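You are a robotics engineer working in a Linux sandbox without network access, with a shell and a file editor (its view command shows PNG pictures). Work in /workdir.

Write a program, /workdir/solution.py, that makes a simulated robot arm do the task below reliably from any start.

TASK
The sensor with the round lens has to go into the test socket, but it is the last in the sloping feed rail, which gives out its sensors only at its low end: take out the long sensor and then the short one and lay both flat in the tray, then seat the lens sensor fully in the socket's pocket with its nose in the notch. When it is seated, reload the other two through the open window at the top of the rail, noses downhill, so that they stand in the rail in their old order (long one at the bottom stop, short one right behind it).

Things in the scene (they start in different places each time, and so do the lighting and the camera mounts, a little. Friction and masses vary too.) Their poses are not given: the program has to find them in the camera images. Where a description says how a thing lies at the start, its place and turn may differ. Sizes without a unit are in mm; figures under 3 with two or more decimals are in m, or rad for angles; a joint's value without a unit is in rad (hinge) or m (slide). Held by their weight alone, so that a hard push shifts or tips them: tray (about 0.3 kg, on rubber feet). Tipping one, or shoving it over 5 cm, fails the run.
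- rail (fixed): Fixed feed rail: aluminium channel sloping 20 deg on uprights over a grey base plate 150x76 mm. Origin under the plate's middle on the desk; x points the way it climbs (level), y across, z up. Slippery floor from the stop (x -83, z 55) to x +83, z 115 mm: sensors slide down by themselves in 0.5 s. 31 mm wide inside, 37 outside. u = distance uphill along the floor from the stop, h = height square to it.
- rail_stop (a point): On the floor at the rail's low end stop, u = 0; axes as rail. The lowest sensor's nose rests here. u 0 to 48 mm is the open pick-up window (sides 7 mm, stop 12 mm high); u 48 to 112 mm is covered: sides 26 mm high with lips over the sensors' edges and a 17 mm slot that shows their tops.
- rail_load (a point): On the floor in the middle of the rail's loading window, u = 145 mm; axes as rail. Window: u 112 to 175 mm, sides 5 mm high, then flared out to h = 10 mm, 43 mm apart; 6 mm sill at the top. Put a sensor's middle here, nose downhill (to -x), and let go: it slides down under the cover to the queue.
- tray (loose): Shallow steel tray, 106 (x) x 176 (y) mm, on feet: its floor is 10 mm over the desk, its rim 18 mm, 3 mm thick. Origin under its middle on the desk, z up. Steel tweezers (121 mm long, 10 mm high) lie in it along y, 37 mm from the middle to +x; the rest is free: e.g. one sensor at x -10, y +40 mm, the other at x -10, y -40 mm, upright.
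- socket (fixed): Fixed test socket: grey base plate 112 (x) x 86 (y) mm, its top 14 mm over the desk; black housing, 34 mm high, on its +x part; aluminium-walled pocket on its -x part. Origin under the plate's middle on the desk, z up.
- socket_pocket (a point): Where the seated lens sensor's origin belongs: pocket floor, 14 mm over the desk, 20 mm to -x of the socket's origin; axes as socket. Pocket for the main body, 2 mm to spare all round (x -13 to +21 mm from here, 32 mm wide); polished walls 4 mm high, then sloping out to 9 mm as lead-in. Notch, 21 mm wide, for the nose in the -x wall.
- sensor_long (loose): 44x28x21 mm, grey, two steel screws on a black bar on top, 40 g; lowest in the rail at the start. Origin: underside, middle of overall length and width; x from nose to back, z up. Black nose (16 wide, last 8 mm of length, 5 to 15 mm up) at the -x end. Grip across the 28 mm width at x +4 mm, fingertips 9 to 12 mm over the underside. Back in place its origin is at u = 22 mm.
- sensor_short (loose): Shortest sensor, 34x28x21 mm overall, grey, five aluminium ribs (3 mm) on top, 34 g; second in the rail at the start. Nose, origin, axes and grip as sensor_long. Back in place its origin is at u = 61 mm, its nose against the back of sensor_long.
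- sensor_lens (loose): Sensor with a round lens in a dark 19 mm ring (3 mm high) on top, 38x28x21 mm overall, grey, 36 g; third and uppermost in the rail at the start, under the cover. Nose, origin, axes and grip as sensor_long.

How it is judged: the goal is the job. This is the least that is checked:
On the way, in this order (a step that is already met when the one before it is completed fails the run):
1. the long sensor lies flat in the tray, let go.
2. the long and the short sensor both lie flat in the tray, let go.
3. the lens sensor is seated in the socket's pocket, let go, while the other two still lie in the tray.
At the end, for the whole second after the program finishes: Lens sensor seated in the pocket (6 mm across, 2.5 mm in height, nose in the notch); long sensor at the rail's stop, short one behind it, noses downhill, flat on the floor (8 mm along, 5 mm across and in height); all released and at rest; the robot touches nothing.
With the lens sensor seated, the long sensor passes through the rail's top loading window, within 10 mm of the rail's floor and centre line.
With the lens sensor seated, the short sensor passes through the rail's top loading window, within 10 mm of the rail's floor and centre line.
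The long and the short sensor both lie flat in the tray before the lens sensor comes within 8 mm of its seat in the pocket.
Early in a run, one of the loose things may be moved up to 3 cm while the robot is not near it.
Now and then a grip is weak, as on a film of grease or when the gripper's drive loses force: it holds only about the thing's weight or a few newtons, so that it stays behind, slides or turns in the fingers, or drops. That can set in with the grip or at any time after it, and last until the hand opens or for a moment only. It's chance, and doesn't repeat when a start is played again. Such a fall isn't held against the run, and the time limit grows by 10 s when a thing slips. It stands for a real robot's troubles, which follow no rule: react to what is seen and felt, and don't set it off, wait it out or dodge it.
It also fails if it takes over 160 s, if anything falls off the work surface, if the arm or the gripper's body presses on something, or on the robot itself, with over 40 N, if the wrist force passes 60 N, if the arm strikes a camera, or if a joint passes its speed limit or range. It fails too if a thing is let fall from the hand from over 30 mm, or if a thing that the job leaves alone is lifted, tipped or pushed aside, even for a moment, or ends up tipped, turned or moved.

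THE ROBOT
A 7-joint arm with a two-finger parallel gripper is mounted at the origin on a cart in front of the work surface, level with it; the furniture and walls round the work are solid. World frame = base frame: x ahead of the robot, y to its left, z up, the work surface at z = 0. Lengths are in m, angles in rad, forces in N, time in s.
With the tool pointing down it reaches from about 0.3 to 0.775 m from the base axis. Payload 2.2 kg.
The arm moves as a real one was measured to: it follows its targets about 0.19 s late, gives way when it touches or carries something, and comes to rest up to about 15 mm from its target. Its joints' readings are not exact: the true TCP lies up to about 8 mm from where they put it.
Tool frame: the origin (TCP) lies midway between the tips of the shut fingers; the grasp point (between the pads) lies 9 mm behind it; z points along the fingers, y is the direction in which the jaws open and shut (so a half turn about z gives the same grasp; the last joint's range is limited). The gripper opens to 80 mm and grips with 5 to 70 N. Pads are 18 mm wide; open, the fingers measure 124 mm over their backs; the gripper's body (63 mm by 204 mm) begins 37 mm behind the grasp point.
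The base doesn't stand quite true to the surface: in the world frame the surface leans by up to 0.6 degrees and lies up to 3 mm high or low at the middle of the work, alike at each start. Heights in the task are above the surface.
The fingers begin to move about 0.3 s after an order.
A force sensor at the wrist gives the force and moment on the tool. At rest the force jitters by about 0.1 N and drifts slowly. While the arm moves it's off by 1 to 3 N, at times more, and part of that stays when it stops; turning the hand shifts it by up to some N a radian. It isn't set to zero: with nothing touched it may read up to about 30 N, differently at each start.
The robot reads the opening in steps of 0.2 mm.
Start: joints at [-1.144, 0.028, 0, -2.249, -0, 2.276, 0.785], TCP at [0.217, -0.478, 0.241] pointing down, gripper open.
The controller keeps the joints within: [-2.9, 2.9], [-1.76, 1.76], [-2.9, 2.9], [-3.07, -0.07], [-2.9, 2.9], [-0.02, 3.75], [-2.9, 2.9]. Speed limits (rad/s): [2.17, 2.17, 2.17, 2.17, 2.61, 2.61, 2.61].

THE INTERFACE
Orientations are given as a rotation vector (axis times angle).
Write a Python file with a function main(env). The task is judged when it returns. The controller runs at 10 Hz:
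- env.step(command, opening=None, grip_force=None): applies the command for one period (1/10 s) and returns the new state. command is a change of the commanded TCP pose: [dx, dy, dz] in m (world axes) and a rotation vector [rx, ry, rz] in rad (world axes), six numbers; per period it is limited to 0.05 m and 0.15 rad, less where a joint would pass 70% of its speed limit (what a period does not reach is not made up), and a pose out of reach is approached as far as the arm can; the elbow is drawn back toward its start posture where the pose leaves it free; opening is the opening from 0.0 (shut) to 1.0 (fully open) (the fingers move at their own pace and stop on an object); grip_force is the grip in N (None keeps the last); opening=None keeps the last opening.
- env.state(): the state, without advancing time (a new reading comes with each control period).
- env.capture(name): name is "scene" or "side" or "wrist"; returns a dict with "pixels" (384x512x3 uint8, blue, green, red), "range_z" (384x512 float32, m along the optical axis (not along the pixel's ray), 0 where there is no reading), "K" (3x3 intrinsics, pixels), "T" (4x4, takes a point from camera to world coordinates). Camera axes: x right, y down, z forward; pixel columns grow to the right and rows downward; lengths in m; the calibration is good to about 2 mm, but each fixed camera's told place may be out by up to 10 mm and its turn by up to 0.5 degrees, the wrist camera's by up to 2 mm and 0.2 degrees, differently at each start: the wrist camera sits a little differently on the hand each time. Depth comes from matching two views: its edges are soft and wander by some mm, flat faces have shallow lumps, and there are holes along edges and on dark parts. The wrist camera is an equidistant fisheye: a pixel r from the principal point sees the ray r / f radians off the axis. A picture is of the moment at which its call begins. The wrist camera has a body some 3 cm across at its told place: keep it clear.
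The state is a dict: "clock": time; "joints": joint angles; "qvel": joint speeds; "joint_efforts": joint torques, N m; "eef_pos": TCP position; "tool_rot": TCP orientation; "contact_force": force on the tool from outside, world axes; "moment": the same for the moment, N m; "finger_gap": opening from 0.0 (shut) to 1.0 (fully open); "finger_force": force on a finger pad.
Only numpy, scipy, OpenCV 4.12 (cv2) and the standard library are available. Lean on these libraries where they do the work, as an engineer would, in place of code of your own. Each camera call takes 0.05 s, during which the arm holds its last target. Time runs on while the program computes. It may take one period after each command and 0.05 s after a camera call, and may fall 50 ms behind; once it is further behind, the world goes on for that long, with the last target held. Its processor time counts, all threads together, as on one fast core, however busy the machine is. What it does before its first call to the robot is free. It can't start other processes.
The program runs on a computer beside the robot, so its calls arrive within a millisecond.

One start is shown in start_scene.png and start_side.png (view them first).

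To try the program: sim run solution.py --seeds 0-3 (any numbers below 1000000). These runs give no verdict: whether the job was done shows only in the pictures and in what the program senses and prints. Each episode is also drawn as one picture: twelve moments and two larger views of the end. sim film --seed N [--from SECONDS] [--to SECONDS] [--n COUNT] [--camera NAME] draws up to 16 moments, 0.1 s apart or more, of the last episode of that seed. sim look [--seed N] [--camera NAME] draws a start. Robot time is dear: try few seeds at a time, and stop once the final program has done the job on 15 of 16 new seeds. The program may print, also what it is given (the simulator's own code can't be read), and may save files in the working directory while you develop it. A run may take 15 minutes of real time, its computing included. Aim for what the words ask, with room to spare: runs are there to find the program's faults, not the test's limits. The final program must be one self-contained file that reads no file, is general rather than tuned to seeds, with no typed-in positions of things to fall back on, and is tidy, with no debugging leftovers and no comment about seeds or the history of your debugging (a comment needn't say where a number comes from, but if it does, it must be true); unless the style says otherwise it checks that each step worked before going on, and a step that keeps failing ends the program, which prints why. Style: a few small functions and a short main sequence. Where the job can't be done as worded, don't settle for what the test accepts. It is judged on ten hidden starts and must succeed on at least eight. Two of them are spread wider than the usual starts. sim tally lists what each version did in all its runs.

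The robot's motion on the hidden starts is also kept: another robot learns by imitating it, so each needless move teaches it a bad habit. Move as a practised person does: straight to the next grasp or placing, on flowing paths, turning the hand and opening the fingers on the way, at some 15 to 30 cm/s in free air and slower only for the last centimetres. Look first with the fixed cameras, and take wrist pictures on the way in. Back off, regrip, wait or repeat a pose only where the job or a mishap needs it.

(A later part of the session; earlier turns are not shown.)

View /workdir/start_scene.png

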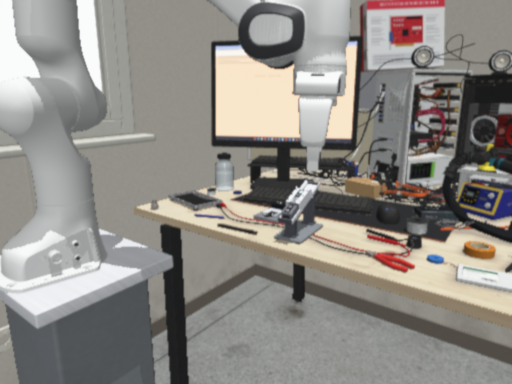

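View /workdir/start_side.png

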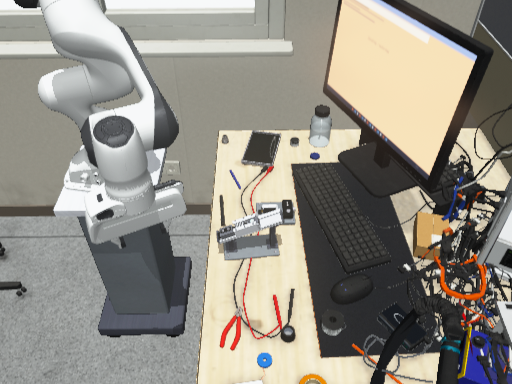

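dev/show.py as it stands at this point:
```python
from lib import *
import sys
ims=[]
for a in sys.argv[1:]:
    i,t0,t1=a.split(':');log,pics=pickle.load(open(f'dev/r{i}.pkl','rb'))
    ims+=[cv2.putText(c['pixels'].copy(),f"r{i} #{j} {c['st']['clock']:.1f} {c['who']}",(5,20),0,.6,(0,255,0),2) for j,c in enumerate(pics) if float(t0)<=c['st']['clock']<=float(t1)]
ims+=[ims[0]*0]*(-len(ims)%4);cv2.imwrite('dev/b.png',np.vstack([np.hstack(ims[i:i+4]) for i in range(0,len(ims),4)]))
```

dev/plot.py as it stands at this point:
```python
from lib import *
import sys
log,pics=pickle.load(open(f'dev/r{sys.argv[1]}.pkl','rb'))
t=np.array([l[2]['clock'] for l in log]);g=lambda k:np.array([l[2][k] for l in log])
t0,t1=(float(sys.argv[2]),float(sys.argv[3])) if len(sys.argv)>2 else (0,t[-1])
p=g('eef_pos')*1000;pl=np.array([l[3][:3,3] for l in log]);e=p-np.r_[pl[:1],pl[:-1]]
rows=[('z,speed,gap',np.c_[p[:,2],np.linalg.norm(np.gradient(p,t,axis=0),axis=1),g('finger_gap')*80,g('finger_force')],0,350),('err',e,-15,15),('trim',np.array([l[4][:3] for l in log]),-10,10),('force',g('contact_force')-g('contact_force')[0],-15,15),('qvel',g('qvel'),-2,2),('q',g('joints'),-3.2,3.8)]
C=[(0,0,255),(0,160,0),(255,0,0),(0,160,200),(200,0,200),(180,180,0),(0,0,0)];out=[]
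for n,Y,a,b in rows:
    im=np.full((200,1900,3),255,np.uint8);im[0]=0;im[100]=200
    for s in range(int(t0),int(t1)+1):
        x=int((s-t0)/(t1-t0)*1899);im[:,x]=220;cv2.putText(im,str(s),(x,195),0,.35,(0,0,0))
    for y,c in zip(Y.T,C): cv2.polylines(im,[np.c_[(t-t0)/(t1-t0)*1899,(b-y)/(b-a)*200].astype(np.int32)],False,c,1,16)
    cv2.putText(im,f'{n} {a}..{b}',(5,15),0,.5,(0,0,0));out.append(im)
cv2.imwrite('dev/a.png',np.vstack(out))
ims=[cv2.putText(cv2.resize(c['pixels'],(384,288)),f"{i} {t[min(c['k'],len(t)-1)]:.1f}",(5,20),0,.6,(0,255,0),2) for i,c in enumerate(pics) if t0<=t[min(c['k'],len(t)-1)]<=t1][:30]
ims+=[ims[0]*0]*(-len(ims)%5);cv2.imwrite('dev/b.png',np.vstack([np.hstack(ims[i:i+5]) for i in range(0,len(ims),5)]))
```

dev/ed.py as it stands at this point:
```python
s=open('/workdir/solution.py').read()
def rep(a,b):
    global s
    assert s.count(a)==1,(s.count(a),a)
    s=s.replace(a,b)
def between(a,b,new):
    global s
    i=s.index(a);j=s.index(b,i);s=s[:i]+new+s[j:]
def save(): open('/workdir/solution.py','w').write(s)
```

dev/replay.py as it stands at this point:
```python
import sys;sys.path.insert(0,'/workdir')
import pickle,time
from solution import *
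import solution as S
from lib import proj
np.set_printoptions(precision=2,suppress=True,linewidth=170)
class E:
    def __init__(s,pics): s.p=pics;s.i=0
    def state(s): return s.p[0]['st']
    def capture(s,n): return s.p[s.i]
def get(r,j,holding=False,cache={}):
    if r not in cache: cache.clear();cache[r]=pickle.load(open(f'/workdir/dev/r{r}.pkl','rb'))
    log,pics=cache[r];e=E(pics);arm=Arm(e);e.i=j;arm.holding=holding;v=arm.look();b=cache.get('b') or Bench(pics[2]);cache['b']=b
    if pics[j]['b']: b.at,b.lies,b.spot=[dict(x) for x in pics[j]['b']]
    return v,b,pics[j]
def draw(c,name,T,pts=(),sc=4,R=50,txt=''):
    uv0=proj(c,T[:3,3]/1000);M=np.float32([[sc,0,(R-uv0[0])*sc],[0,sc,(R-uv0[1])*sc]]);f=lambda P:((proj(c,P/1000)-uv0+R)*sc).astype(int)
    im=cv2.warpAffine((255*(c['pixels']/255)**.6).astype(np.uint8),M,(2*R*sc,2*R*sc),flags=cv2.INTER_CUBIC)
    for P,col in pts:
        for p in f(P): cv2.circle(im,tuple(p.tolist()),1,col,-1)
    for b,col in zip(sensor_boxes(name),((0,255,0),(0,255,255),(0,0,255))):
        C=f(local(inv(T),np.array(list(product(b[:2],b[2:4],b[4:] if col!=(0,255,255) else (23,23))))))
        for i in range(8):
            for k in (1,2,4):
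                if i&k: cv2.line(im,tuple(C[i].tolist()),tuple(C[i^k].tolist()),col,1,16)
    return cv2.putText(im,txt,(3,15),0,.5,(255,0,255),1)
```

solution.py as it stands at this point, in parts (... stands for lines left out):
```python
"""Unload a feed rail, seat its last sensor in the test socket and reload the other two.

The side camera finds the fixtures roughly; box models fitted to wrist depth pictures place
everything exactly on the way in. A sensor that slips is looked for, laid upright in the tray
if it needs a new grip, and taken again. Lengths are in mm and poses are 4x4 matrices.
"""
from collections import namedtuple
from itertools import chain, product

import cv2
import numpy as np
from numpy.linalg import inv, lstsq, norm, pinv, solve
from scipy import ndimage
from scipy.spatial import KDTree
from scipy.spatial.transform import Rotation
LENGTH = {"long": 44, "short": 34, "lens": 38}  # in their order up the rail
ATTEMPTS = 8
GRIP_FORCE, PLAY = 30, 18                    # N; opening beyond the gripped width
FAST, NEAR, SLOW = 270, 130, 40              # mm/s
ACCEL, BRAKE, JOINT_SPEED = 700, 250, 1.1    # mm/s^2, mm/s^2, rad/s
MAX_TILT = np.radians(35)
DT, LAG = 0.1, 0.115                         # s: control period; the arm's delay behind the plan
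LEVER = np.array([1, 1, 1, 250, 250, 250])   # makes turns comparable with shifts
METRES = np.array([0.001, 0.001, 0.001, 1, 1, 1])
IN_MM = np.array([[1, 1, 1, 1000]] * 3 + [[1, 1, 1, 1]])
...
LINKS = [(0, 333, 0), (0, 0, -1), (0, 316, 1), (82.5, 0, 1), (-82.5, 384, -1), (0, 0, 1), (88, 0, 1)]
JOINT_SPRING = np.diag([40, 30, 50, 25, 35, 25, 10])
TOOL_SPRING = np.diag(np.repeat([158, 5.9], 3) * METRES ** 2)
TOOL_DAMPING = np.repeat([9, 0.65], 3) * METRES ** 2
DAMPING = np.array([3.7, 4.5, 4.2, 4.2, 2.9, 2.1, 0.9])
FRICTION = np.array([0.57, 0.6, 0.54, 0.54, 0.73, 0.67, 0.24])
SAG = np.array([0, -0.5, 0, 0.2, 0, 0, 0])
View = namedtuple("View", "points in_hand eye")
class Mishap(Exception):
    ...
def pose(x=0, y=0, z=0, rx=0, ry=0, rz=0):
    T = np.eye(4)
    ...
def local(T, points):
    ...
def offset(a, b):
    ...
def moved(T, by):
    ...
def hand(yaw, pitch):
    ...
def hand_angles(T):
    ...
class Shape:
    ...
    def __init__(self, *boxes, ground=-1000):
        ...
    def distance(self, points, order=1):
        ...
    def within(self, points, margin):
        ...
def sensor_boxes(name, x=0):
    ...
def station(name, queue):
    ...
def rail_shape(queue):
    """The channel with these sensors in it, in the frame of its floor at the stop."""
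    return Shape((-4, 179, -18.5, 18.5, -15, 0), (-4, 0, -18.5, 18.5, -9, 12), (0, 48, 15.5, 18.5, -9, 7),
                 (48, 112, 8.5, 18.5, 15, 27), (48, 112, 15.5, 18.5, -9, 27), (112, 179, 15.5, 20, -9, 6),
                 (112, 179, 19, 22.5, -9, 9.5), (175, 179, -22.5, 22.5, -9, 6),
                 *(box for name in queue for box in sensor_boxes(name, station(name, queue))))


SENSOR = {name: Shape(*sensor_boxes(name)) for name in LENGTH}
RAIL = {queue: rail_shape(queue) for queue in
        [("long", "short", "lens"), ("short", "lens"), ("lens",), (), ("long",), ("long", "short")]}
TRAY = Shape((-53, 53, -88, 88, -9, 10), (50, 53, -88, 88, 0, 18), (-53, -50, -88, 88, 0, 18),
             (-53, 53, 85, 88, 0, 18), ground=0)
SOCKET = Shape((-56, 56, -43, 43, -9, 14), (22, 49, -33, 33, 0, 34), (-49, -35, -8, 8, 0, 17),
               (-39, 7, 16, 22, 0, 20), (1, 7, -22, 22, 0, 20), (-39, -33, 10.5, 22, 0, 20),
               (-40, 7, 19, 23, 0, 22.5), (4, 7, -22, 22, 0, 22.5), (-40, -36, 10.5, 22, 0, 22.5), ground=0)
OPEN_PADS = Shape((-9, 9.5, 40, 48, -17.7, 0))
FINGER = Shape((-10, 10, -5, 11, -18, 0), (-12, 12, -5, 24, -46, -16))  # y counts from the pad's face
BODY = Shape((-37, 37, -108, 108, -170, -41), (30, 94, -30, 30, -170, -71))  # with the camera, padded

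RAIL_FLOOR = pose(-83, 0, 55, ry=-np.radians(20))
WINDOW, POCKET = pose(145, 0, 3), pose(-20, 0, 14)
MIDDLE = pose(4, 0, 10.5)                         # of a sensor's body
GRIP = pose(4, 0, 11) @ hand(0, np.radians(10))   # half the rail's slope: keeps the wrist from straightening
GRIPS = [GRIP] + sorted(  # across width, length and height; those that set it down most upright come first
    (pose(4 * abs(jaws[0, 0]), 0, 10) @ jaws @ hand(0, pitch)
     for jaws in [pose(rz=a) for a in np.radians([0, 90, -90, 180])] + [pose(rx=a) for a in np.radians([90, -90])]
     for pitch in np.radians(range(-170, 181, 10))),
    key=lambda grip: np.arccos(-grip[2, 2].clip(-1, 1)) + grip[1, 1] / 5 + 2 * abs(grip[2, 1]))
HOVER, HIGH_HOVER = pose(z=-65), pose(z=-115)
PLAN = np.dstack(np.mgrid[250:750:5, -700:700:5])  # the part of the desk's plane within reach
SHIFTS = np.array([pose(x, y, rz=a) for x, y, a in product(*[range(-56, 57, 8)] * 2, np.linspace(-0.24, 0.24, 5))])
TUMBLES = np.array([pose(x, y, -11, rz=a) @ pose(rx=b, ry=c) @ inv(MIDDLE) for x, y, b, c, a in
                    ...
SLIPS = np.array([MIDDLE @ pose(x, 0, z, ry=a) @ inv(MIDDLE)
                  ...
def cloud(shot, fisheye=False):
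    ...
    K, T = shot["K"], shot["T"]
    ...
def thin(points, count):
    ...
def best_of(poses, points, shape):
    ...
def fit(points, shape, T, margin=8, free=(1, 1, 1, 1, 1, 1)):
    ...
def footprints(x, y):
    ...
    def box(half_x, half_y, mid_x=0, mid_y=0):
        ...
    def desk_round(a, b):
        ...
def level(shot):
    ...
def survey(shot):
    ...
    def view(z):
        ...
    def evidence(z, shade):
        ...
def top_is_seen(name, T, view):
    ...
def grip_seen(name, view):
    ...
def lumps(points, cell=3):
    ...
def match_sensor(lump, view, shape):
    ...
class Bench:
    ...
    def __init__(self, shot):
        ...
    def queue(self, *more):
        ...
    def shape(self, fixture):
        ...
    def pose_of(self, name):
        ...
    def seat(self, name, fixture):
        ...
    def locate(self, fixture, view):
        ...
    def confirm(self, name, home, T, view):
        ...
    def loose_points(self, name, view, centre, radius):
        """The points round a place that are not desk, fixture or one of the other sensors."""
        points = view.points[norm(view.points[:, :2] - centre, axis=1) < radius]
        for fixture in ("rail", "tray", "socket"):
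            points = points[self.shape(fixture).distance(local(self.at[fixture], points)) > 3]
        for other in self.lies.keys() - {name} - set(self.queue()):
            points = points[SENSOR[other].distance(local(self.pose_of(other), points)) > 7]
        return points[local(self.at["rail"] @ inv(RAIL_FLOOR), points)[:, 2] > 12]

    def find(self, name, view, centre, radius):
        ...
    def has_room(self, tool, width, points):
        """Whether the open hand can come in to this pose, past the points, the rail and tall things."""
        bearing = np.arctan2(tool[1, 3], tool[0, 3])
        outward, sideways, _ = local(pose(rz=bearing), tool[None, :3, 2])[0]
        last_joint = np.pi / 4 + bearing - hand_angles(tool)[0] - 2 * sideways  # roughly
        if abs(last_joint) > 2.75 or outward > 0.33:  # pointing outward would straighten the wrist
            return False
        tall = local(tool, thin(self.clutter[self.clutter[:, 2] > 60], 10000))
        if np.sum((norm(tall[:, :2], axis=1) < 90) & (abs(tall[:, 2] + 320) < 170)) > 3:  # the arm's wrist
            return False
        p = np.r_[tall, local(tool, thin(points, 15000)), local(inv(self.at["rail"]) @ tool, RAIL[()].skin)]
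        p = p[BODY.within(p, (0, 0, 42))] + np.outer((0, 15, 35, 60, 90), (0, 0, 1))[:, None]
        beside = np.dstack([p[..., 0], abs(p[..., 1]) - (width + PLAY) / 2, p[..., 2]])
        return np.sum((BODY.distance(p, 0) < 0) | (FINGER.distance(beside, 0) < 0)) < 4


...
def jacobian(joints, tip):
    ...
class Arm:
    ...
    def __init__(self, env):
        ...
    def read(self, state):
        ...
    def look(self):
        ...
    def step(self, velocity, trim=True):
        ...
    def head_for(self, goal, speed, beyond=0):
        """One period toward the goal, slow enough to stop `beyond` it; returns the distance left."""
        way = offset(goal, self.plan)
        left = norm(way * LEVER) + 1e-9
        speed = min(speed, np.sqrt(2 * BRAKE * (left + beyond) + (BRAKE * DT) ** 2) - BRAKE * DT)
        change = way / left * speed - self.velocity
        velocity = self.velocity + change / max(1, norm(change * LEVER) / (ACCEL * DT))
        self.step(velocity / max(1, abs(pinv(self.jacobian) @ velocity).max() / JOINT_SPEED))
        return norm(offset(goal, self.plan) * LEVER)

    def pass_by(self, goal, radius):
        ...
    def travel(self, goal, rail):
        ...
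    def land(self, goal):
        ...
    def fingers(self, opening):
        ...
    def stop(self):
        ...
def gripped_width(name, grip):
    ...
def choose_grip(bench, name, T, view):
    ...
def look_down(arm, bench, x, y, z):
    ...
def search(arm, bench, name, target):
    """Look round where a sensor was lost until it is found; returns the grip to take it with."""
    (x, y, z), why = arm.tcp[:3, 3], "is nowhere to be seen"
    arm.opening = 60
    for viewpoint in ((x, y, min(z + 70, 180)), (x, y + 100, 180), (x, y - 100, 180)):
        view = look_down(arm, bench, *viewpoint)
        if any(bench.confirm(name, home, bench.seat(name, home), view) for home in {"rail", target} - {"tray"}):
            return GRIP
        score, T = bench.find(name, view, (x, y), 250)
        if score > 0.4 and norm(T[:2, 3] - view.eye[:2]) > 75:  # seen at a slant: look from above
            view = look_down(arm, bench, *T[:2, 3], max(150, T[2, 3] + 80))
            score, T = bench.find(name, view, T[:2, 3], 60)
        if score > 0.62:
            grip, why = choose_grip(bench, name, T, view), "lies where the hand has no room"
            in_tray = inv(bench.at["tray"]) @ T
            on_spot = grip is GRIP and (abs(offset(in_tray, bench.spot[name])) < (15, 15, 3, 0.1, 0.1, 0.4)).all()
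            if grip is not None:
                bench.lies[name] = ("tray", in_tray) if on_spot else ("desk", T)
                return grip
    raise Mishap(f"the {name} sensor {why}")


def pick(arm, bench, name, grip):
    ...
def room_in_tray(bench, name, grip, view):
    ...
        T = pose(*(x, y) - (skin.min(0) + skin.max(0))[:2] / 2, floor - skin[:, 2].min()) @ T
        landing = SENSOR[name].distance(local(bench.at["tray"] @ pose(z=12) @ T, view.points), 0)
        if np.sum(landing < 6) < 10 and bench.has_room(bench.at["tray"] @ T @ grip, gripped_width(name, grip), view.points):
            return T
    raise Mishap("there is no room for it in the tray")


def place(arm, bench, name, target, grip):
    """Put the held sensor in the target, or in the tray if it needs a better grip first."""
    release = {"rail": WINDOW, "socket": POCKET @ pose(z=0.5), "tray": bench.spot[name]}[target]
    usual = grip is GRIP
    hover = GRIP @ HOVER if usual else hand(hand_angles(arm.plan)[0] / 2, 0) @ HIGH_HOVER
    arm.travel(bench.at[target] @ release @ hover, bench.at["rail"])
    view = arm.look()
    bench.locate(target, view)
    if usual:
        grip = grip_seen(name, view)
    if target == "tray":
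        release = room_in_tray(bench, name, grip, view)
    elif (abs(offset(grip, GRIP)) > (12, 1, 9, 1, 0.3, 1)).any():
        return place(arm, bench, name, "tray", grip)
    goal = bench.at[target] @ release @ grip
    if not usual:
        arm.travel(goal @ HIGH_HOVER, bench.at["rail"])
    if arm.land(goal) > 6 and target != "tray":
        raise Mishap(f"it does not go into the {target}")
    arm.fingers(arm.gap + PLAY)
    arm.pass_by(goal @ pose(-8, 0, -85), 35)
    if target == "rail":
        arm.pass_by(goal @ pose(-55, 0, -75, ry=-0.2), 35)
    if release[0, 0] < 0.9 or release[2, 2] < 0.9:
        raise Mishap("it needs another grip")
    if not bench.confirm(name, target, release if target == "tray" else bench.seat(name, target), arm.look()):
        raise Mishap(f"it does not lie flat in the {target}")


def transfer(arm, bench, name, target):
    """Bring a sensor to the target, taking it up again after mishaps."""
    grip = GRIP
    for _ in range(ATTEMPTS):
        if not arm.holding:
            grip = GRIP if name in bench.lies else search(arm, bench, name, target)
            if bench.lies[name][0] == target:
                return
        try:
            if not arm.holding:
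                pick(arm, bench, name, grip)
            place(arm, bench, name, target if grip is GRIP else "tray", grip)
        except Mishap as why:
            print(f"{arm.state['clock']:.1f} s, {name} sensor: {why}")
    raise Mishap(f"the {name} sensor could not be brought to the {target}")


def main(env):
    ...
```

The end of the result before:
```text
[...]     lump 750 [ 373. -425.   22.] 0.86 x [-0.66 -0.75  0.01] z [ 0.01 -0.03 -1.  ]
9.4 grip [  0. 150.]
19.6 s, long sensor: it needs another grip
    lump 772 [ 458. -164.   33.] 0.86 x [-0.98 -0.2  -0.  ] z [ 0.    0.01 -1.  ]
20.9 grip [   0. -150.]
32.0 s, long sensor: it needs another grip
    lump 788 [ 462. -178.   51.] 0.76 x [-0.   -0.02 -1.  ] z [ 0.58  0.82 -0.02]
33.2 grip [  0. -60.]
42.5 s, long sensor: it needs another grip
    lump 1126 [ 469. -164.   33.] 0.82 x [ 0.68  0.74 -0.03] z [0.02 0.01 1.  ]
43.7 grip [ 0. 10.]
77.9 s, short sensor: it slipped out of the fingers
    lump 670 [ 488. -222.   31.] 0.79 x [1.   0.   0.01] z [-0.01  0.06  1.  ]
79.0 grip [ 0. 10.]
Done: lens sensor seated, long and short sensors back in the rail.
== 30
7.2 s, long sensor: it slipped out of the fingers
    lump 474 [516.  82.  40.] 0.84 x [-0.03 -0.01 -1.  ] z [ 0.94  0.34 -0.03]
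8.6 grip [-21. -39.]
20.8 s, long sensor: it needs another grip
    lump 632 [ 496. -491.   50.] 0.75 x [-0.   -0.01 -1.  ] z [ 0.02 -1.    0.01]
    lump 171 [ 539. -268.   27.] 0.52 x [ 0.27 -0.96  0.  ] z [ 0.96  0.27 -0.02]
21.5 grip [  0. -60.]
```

```bash
cd /workdir; python3 dev/show.py 23:6:15 24:25:35 25:6:18 ; python3 dev/plot.py 30 12 40; tail -12 dev/r30.txt; tail -22 dev/r24.txt; tail -20 dev/r25.txt; sim film --seed 107 --from 5.8 --to 7.2 --n 8 --camera side
```

View /workdir/dev/b.png

View /workdir/dev/a.png

```text
    land 1.7 [ 0.2 -1.  -0.2  0.1  0.1 -0.1]
20.8 s, long sensor: it needs another grip
    confirm long rail False 
    lump 445 [ 405. -605.   14.] -0.54 x [-0.9   0.43  0.  ] z [0.01 0.02 1.  ]
    lump 607 [ 439. -722.   14.] 0.08 x [ 0.97 -0.23  0.  ] z [ 0.  0. -1.]
    lump 161 [ 488. -277.   19.] -0.28 x [ 0.96  0.27 -0.05] z [-0.28  0.94 -0.18]
    lump 632 [ 496. -491.   50.] 0.75 x [-0.   -0.01 -1.  ] z [ 0.02 -1.    0.01]
    lump 114 [ 523. -379.   18.] -0.18 x [ 0.53 -0.4  -0.75] z [ 0.34  0.91 -0.24]
    lump 171 [ 539. -268.   27.] 0.52 x [ 0.27 -0.96  0.  ] z [ 0.96  0.27 -0.02]
21.5 grip [  0. -60.]
    confirm long desk True [  1.5  -3.6  -1.2 -11.9   3.   -0.7]
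    land 3.1 [-2.5  0.8  1.6  0.1  0.6 -0.2]
    confirm long desk True [ 3.2  0.3 -0.   0.3 -0.2 -1.1]
    land 1.7 [-1.1 -0.8 -1.2 -0.  -0.1 -0. ]
17.5 tray [12.4 -7.7  6.3 -0.4 -0.8  1.3] 0.91
    held [ 1.4 -1.8 -0.3] 1.0
    land 1.3 [-0.7  0.9 -1.7 -0.1  0.   0.1]
    confirm long tray True [ 0.9 -1.5 -0.  -0.   0.   0.4]
22.4 rail [ 0.5  1.1  0.7  0.7 -0.  -0.1] 0.98
    confirm short rail True 
    land 1.3 [ 0.4 -1.  -1.4 -0.1 -0.1 -0.3]
25.3 s, short sensor: it slipped out of the fingers
    confirm short rail False 
    lump 107 [ 429. -165.   20.] 0.23 x [0.35 0.94 0.05] z [-0.07  0.08 -0.99]
    lump 982 [ 494. -209.   27.] 0.29 x [-0.45 -0.89  0.04] z [ 0.88 -0.45 -0.15]
    lump 276 [ 463. -185.   21.] -0.15 x [ 0.65 -0.27  0.71] z [-0.65  0.31  0.7 ]
    lump 85 [ 529. -455.  102.] 0.14 x [-0.86  0.4  -0.33] z [ 0.34 -0.04 -0.94]
    confirm short rail False 
    lump 148 [ 518. -171.   18.] 0.26 x [ 0.86 -0.32  0.4 ] z [0.   0.78 0.62]
    confirm short rail False 
    lump 165 [ 463. -185.   20.] -0.04 x [ 0.77 -0.27  0.58] z [ 0.53 -0.23 -0.81]
    lump 578 [ 496. -211.   26.] 0.49 x [-0.35 -0.94 -0.01] z [-0.02 -0.01  1.  ]
    lump 89 [ 512. -521.   16.] -0.6 x [-0.73 -0.68 -0.02] z [ 0.68 -0.73 -0.06]
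Stopped: the short sensor is nowhere to be seen
    confirm long rail True 
    land 1.3 [ 0.2  0.5 -1.2 -0.1 -0.1 -0.1]
6.9 s, long sensor: it slipped out of the fingers
    confirm long rail False 
    lump 1319 [419. 173.  92.] 0.41 x [ 0.97 -0.1   0.23] z [-0.2   0.25  0.95]
    lump 736 [470. -93.  22.] 0.02 x [ 1.   -0.02 -0.01] z [-0.    0.43 -0.9 ]
    lump 548 [487. 174. 114.] 0.09 x [-0.07 -1.    0.06] z [ 0.19 -0.08 -0.98]
    lump 108 [520. -93.  40.] 0.13 x [-0.06  0.18  0.98] z [ 0.97 -0.24  0.1 ]
    confirm long rail False 
    lump 1148 [418. 181.  93.] 0.59 x [ 0.97 -0.09  0.24] z [-0.22  0.19  0.96]
    lump 649 [486. 174. 115.] 0.18 x [ 0.99 -0.07  0.08] z [-0.08 -0.02  1.  ]
    confirm long rail False 
    lump 385 [439. 163.  29.] 0.32 x [-0.04  0.03  1.  ] z [ 0.94 -0.34  0.04]
    lump 782 [472. -95.  22.] -0.02 x [-0.99  0.06 -0.14] z [ 0.12 -0.27 -0.96]
    lump 442 [487. 175. 113.] 0.13 x [-0.21  0.95 -0.25] z [-0.33  0.17  0.93]
    lump 185 [521. 184. 113.] 0.19 x [ 0.97 -0.13  0.23] z [-0.18  0.31  0.93]
    lump 113 [520. -93.  40.] 0.09 x [0.09 0.2  0.98] z [ 0.11 -0.98  0.19]
    lump 604 [544. 159.  44.] 0.41 x [ 0.03 -0.06 -1.  ] z [ 1.   -0.02  0.04]
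    lump 890 [500. 173. 111.] 0.29 x [ 0.15  0.99 -0.04] z [-0.31  0.09  0.95]
Stopped: the long sensor is nowhere to be seen
picture: /workdir/pics/part_0_107.png
```

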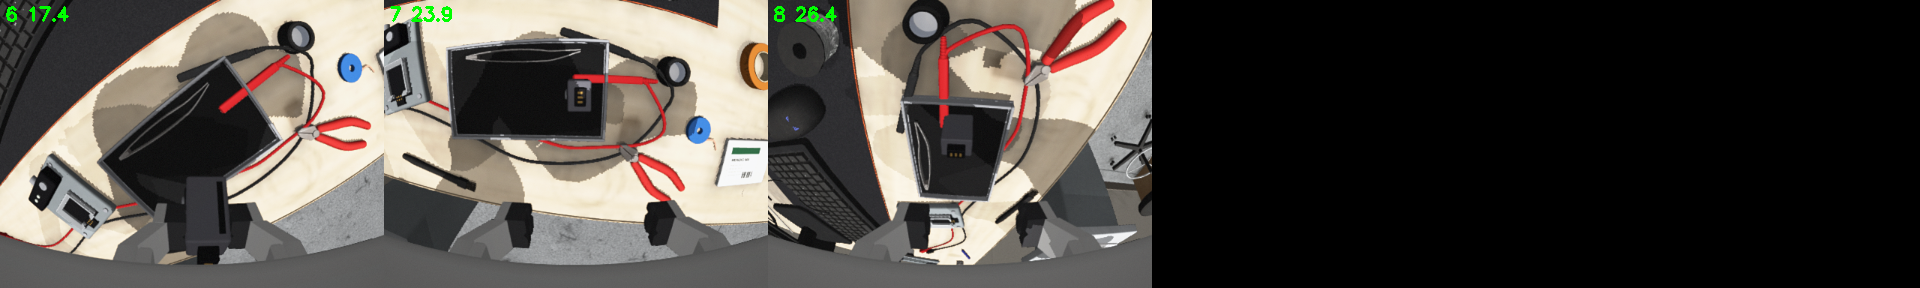

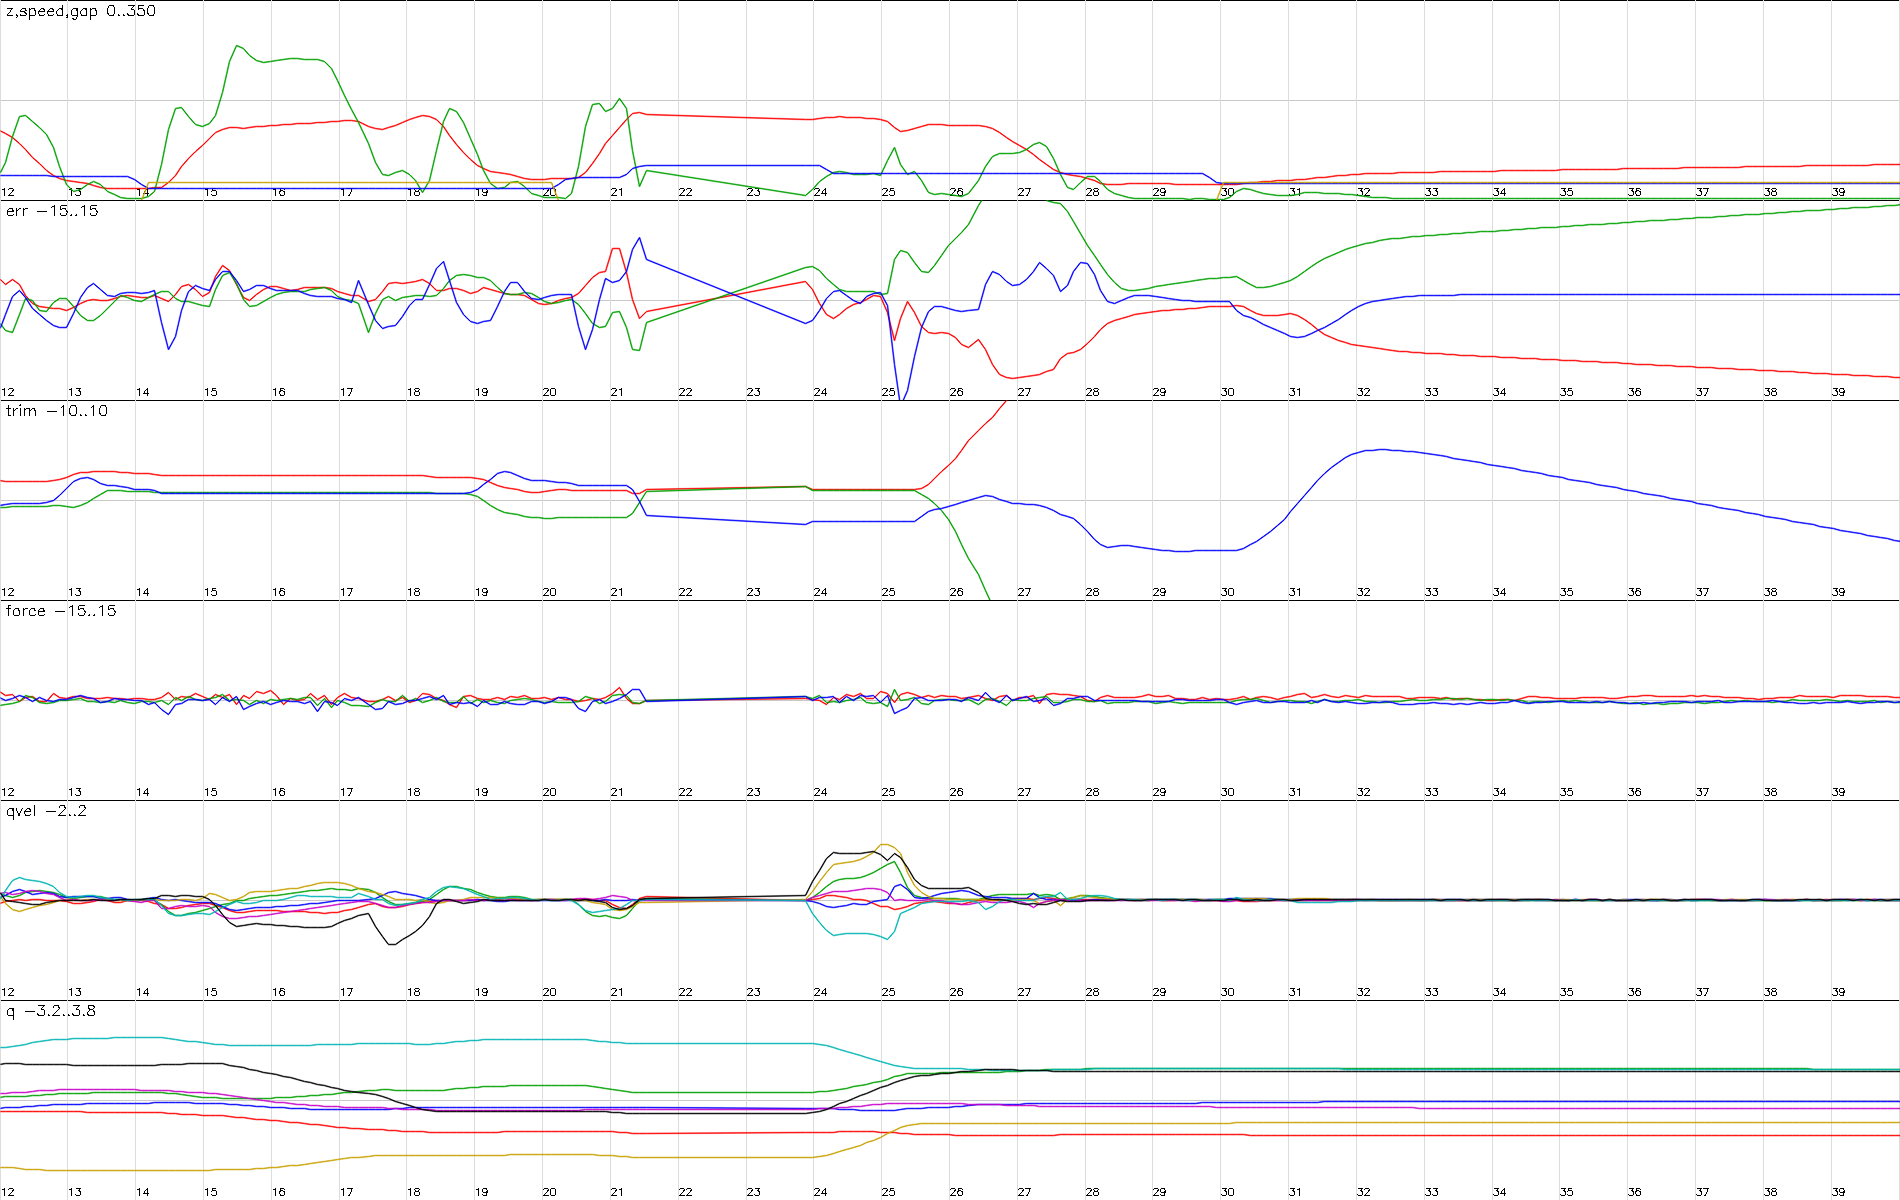

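```bash
cd /workdir; python3 dev/show.py 23:6:15 24:25:35 25:6:18
```

View /workdir/dev/b.png

View /workdir/pics/part_0_107.png

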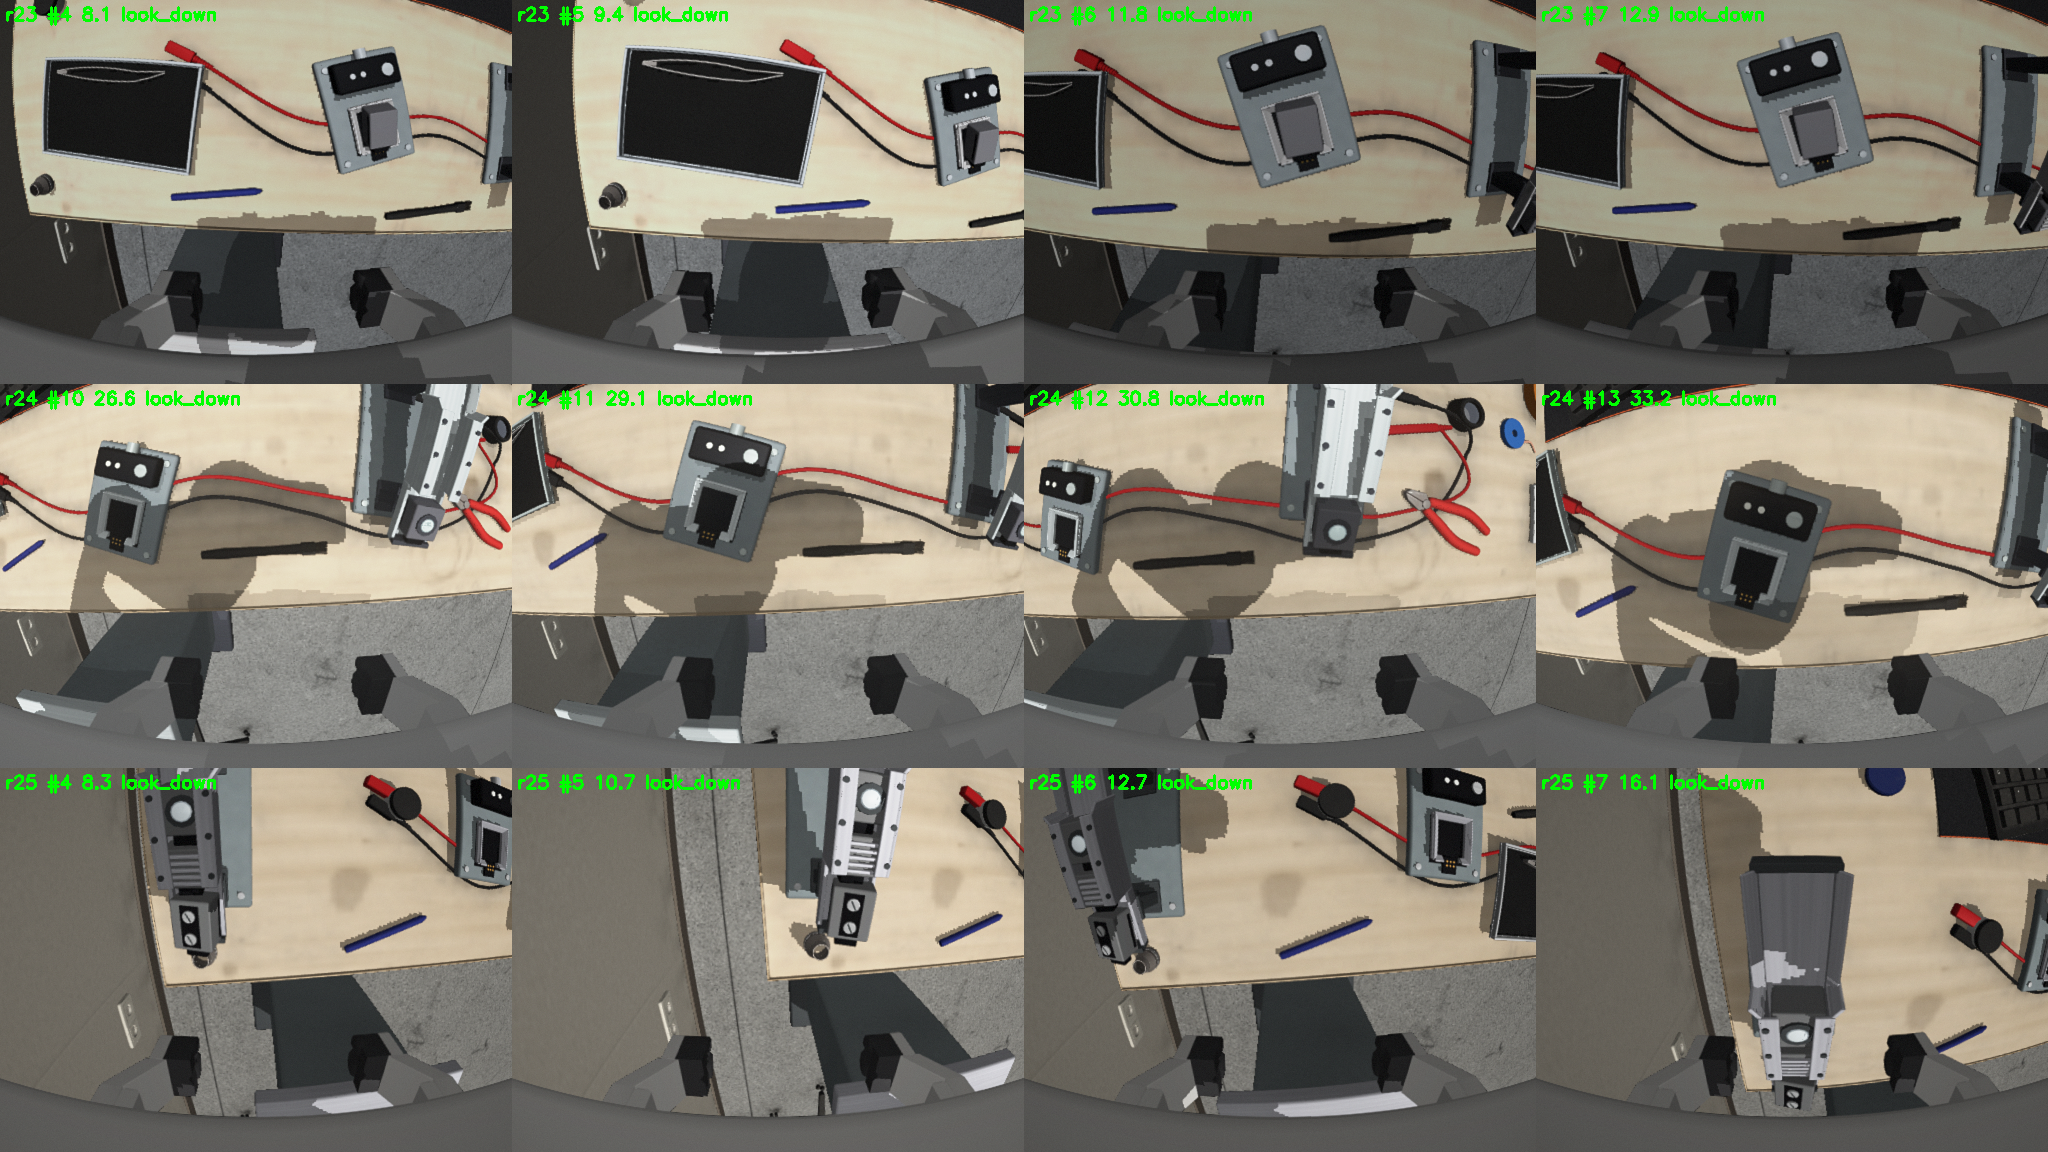

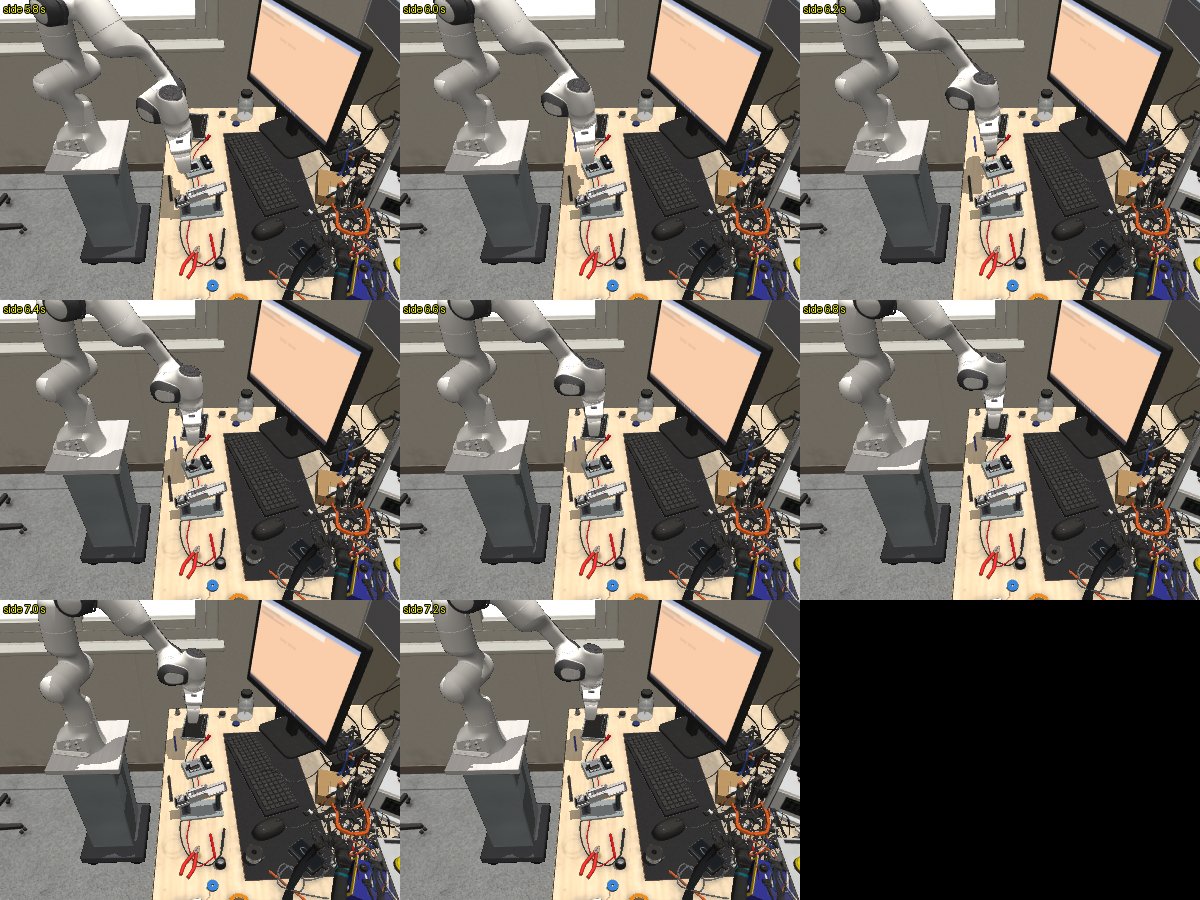

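```bash
cd /workdir/dev; python3 - <<'E'
from ed import *
between("        for fixture in (\"rail\", \"tray\", \"socket\"):\n            points","        return points[local(self.at",'''        for fixture, shape in ("rail", RAIL[()]), ("tray", TRAY), ("socket", SOCKET):
            points = points[shape.distance(local(self.at[fixture], points)) > 3]
        u, y, h = local(self.at["rail"], view.points).T  # a sensor caught in the window holds the queue back
        end = np.percentile(np.r_[0, u[(u < 120) & (abs(y) < 6) & (abs(h - 22) < 3)]], 99)
        held_back = pose(max(0, end - sum(LENGTH[other] for other in self.queue())))
        for other in self.lies.keys() - {name}:
            shift, margin = (held_back, 3) if other in self.queue() else (pose(), 7)
            points = points[SENSOR[other].distance(local(self.pose_of(other) @ shift, points)) > margin]
''')
rep('''        if abs(last_joint) > 2.75 or outward > 0.33:''','''        stretch = norm((tool @ pose(z=-300))[:3, 3] - (0, 0, 333))
        if abs(last_joint) > 2.75 or stretch > 760 or outward > 0.33:''')
rep("self.step(velocity / max(1, abs(pinv(self.jacobian) @ velocity).max() / JOINT_SPEED))","self.step(velocity / np.clip(abs(pinv(self.jacobian) @ velocity).max() / JOINT_SPEED, 1, 3))")
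rep("+ grip[1, 1] / 5 + 2 * abs(grip[2, 1]))","+ grip[1, 1] / 5 + 2 * abs(grip[2, 1])\n    + abs(grip[1, 1]) * max(0, grip[2, 2]))")
rep('''        view = look_down(arm, bench, *viewpoint)
''','''        view = look_down(arm, bench, *viewpoint)
        for fixture in "tray", "socket":
            if norm(bench.at[fixture][:2, 3] - view.eye[:2]) < 150:
                with suppress(Mishap):
                    bench.locate(fixture, view)
''')
rep("from itertools","from contextlib import suppress\nfrom itertools")
rep("score > 0.62","score > 0.6")
rep('''release[2, 2] < 0.9:
        raise Mishap("it needs another grip")''','''release[2, 2] < 0.96:
        raise Mishap("it could only be laid down askew")''')
rep('''    release = {"rail": WINDOW, "socket": POCKET @ pose(z=0.5), "tray": bench.spot[name]}[target]
    usual = grip is GRIP
''','''    usual = grip is GRIP and abs(arm.gap - 28) < 4
    target = target if usual else "tray"
    release = {"rail": WINDOW, "socket": POCKET @ pose(z=0.5), "tray": bench.spot[name]}[target]
''')
rep('target if grip is GRIP else "tray", grip)','target, grip)')
save()
E
cd ..; cat > dev/t6.py <<'E'
from replay import *
ims=[]
for r,j in ((23,4),(23,6),(25,4),(25,5),(25,6),(24,11),(24,13)):
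    v,b,c=get(r,j);name=[n for n in LENGTH if n not in b.lies][0]
    for f in 'tray','socket':
        if norm(b.at[f][:2,3]-v.eye[:2])<150: b.locate(f,v)
    sc,T=b.find(name,v,v.eye[:2],250)
    if T is None: print(r,j,None);continue
    g=choose_grip(b,name,T,v);print(r,j,sc,T[:3,2],None if g is None else np.degrees(hand_angles(g)));ims.append(draw(c,name,T,sc=3,txt=f'{r} {sc:.2f}'))
cv2.imwrite('dev/a.png',np.hstack(ims))
E
OMP_NUM_THREADS=1 python3 dev/t6.py; sim run dev/run.py --seeds 107,111,117,118,132,9,7,0 | grep -v drawn
```

View /workdir/dev/a.png

```text
23 4 0.8793261443767124 [ 0.25  0.07 -0.97] [ 90. 150.]
23 6 0.8639995593193438 [ 0.27  0.08 -0.96] [  0. 130.]
25 4 0.4224022507206077 [-0.2   0.25  0.95] [ 0. 10.]
25 5 0.5660702673174542 [-0.19  0.18  0.96] [ 0. 10.]
25 6 0.42912292168266264 [ 0.02  0.03 -1.  ] [   0. -160.]
24 11 -0.19873650197873174 [-0.95 -0.32 -0.02] None
24 13 None
seed 107: ran (46.49 s, 0.99 s of it while the program computed)
  peaks (forces smoothed over 0.04 s; joint_speed as a share of its limit): {'wrist_N': 3.33, 'joint_speed': 0.4}
  printed:
    Done: lens sensor seated, long and short sensors back in the rail.
    log 32
seed 111: ran (39.25 s, 0.95 s of it while the program computed)
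  peaks (forces smoothed over 0.04 s; joint_speed as a share of its limit): {'wrist_N': 2.51, 'joint_speed': 0.45}
  printed:
    Done: lens sensor seated, long and short sensors back in the rail.
    log 31
seed 117: ran (46.98 s, 0.97 s of it while the program computed)
  peaks (forces smoothed over 0.04 s; joint_speed as a share of its limit): {'wrist_N': 3.47, 'joint_speed': 0.42}
  printed:
    Done: lens sensor seated, long and short sensors back in the rail.
    weak 30 [(16.2, 3.8), (24.0, 7.2), (24.1, 6.5)] (26.8, 6.5)
    log 33
seed 118: ran (51.11 s, 1.01 s of it while the program computed)
  peaks (forces smoothed over 0.04 s; joint_speed as a share of its limit): {'wrist_N': 1.73, 'joint_speed': 0.46}
  printed:
    Done: lens sensor seated, long and short sensors back in the rail.
    log 34
seed 132: ran (40.27 s, 0.97 s of it while the program computed)
  peaks (forces smoothed over 0.04 s; joint_speed as a share of its limit): {'wrist_N': 4.36, 'joint_speed': 0.36}
  printed:
    Done: lens sensor seated, long and short sensors back in the rail.
    log 35
seed 9: ran (45.63 s, 0.93 s of it while the program computed)
  peaks (forces smoothed over 0.04 s; joint_speed as a share of its limit): {'wrist_N': 2.23, 'joint_speed': 0.42}
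  printed:
    Done: lens sensor seated, long and short sensors back in the rail.
    weak 36 [(5.0, 26.9), (5.1, 26.8), (5.2, 26.7)] (8.5, 26.7)
    log 37
seed 7: ran (45.24 s, 1.04 s of it while the program computed)
  peaks (forces smoothed over 0.04 s; joint_speed as a share of its limit): {'wrist_N': 2.55, 'joint_speed': 0.39}
  printed:
    Done: lens sensor seated, long and short sensors back in the rail.
    weak 1 [(13.7, 2.7)] (13.7, 2.7)
    log 38
seed 0: ran (41.98 s, 1.08 s of it while the program computed)
  peaks (forces smoothed over 0.04 s; joint_speed as a share of its limit): {'wrist_N': 2.55, 'joint_speed': 0.38}
  printed:
    Done: lens sensor seated, long and short sensors back in the rail.
    weak 1 [(20.5, 3.6)] (20.5, 3.6)
    log 36
8 run
```

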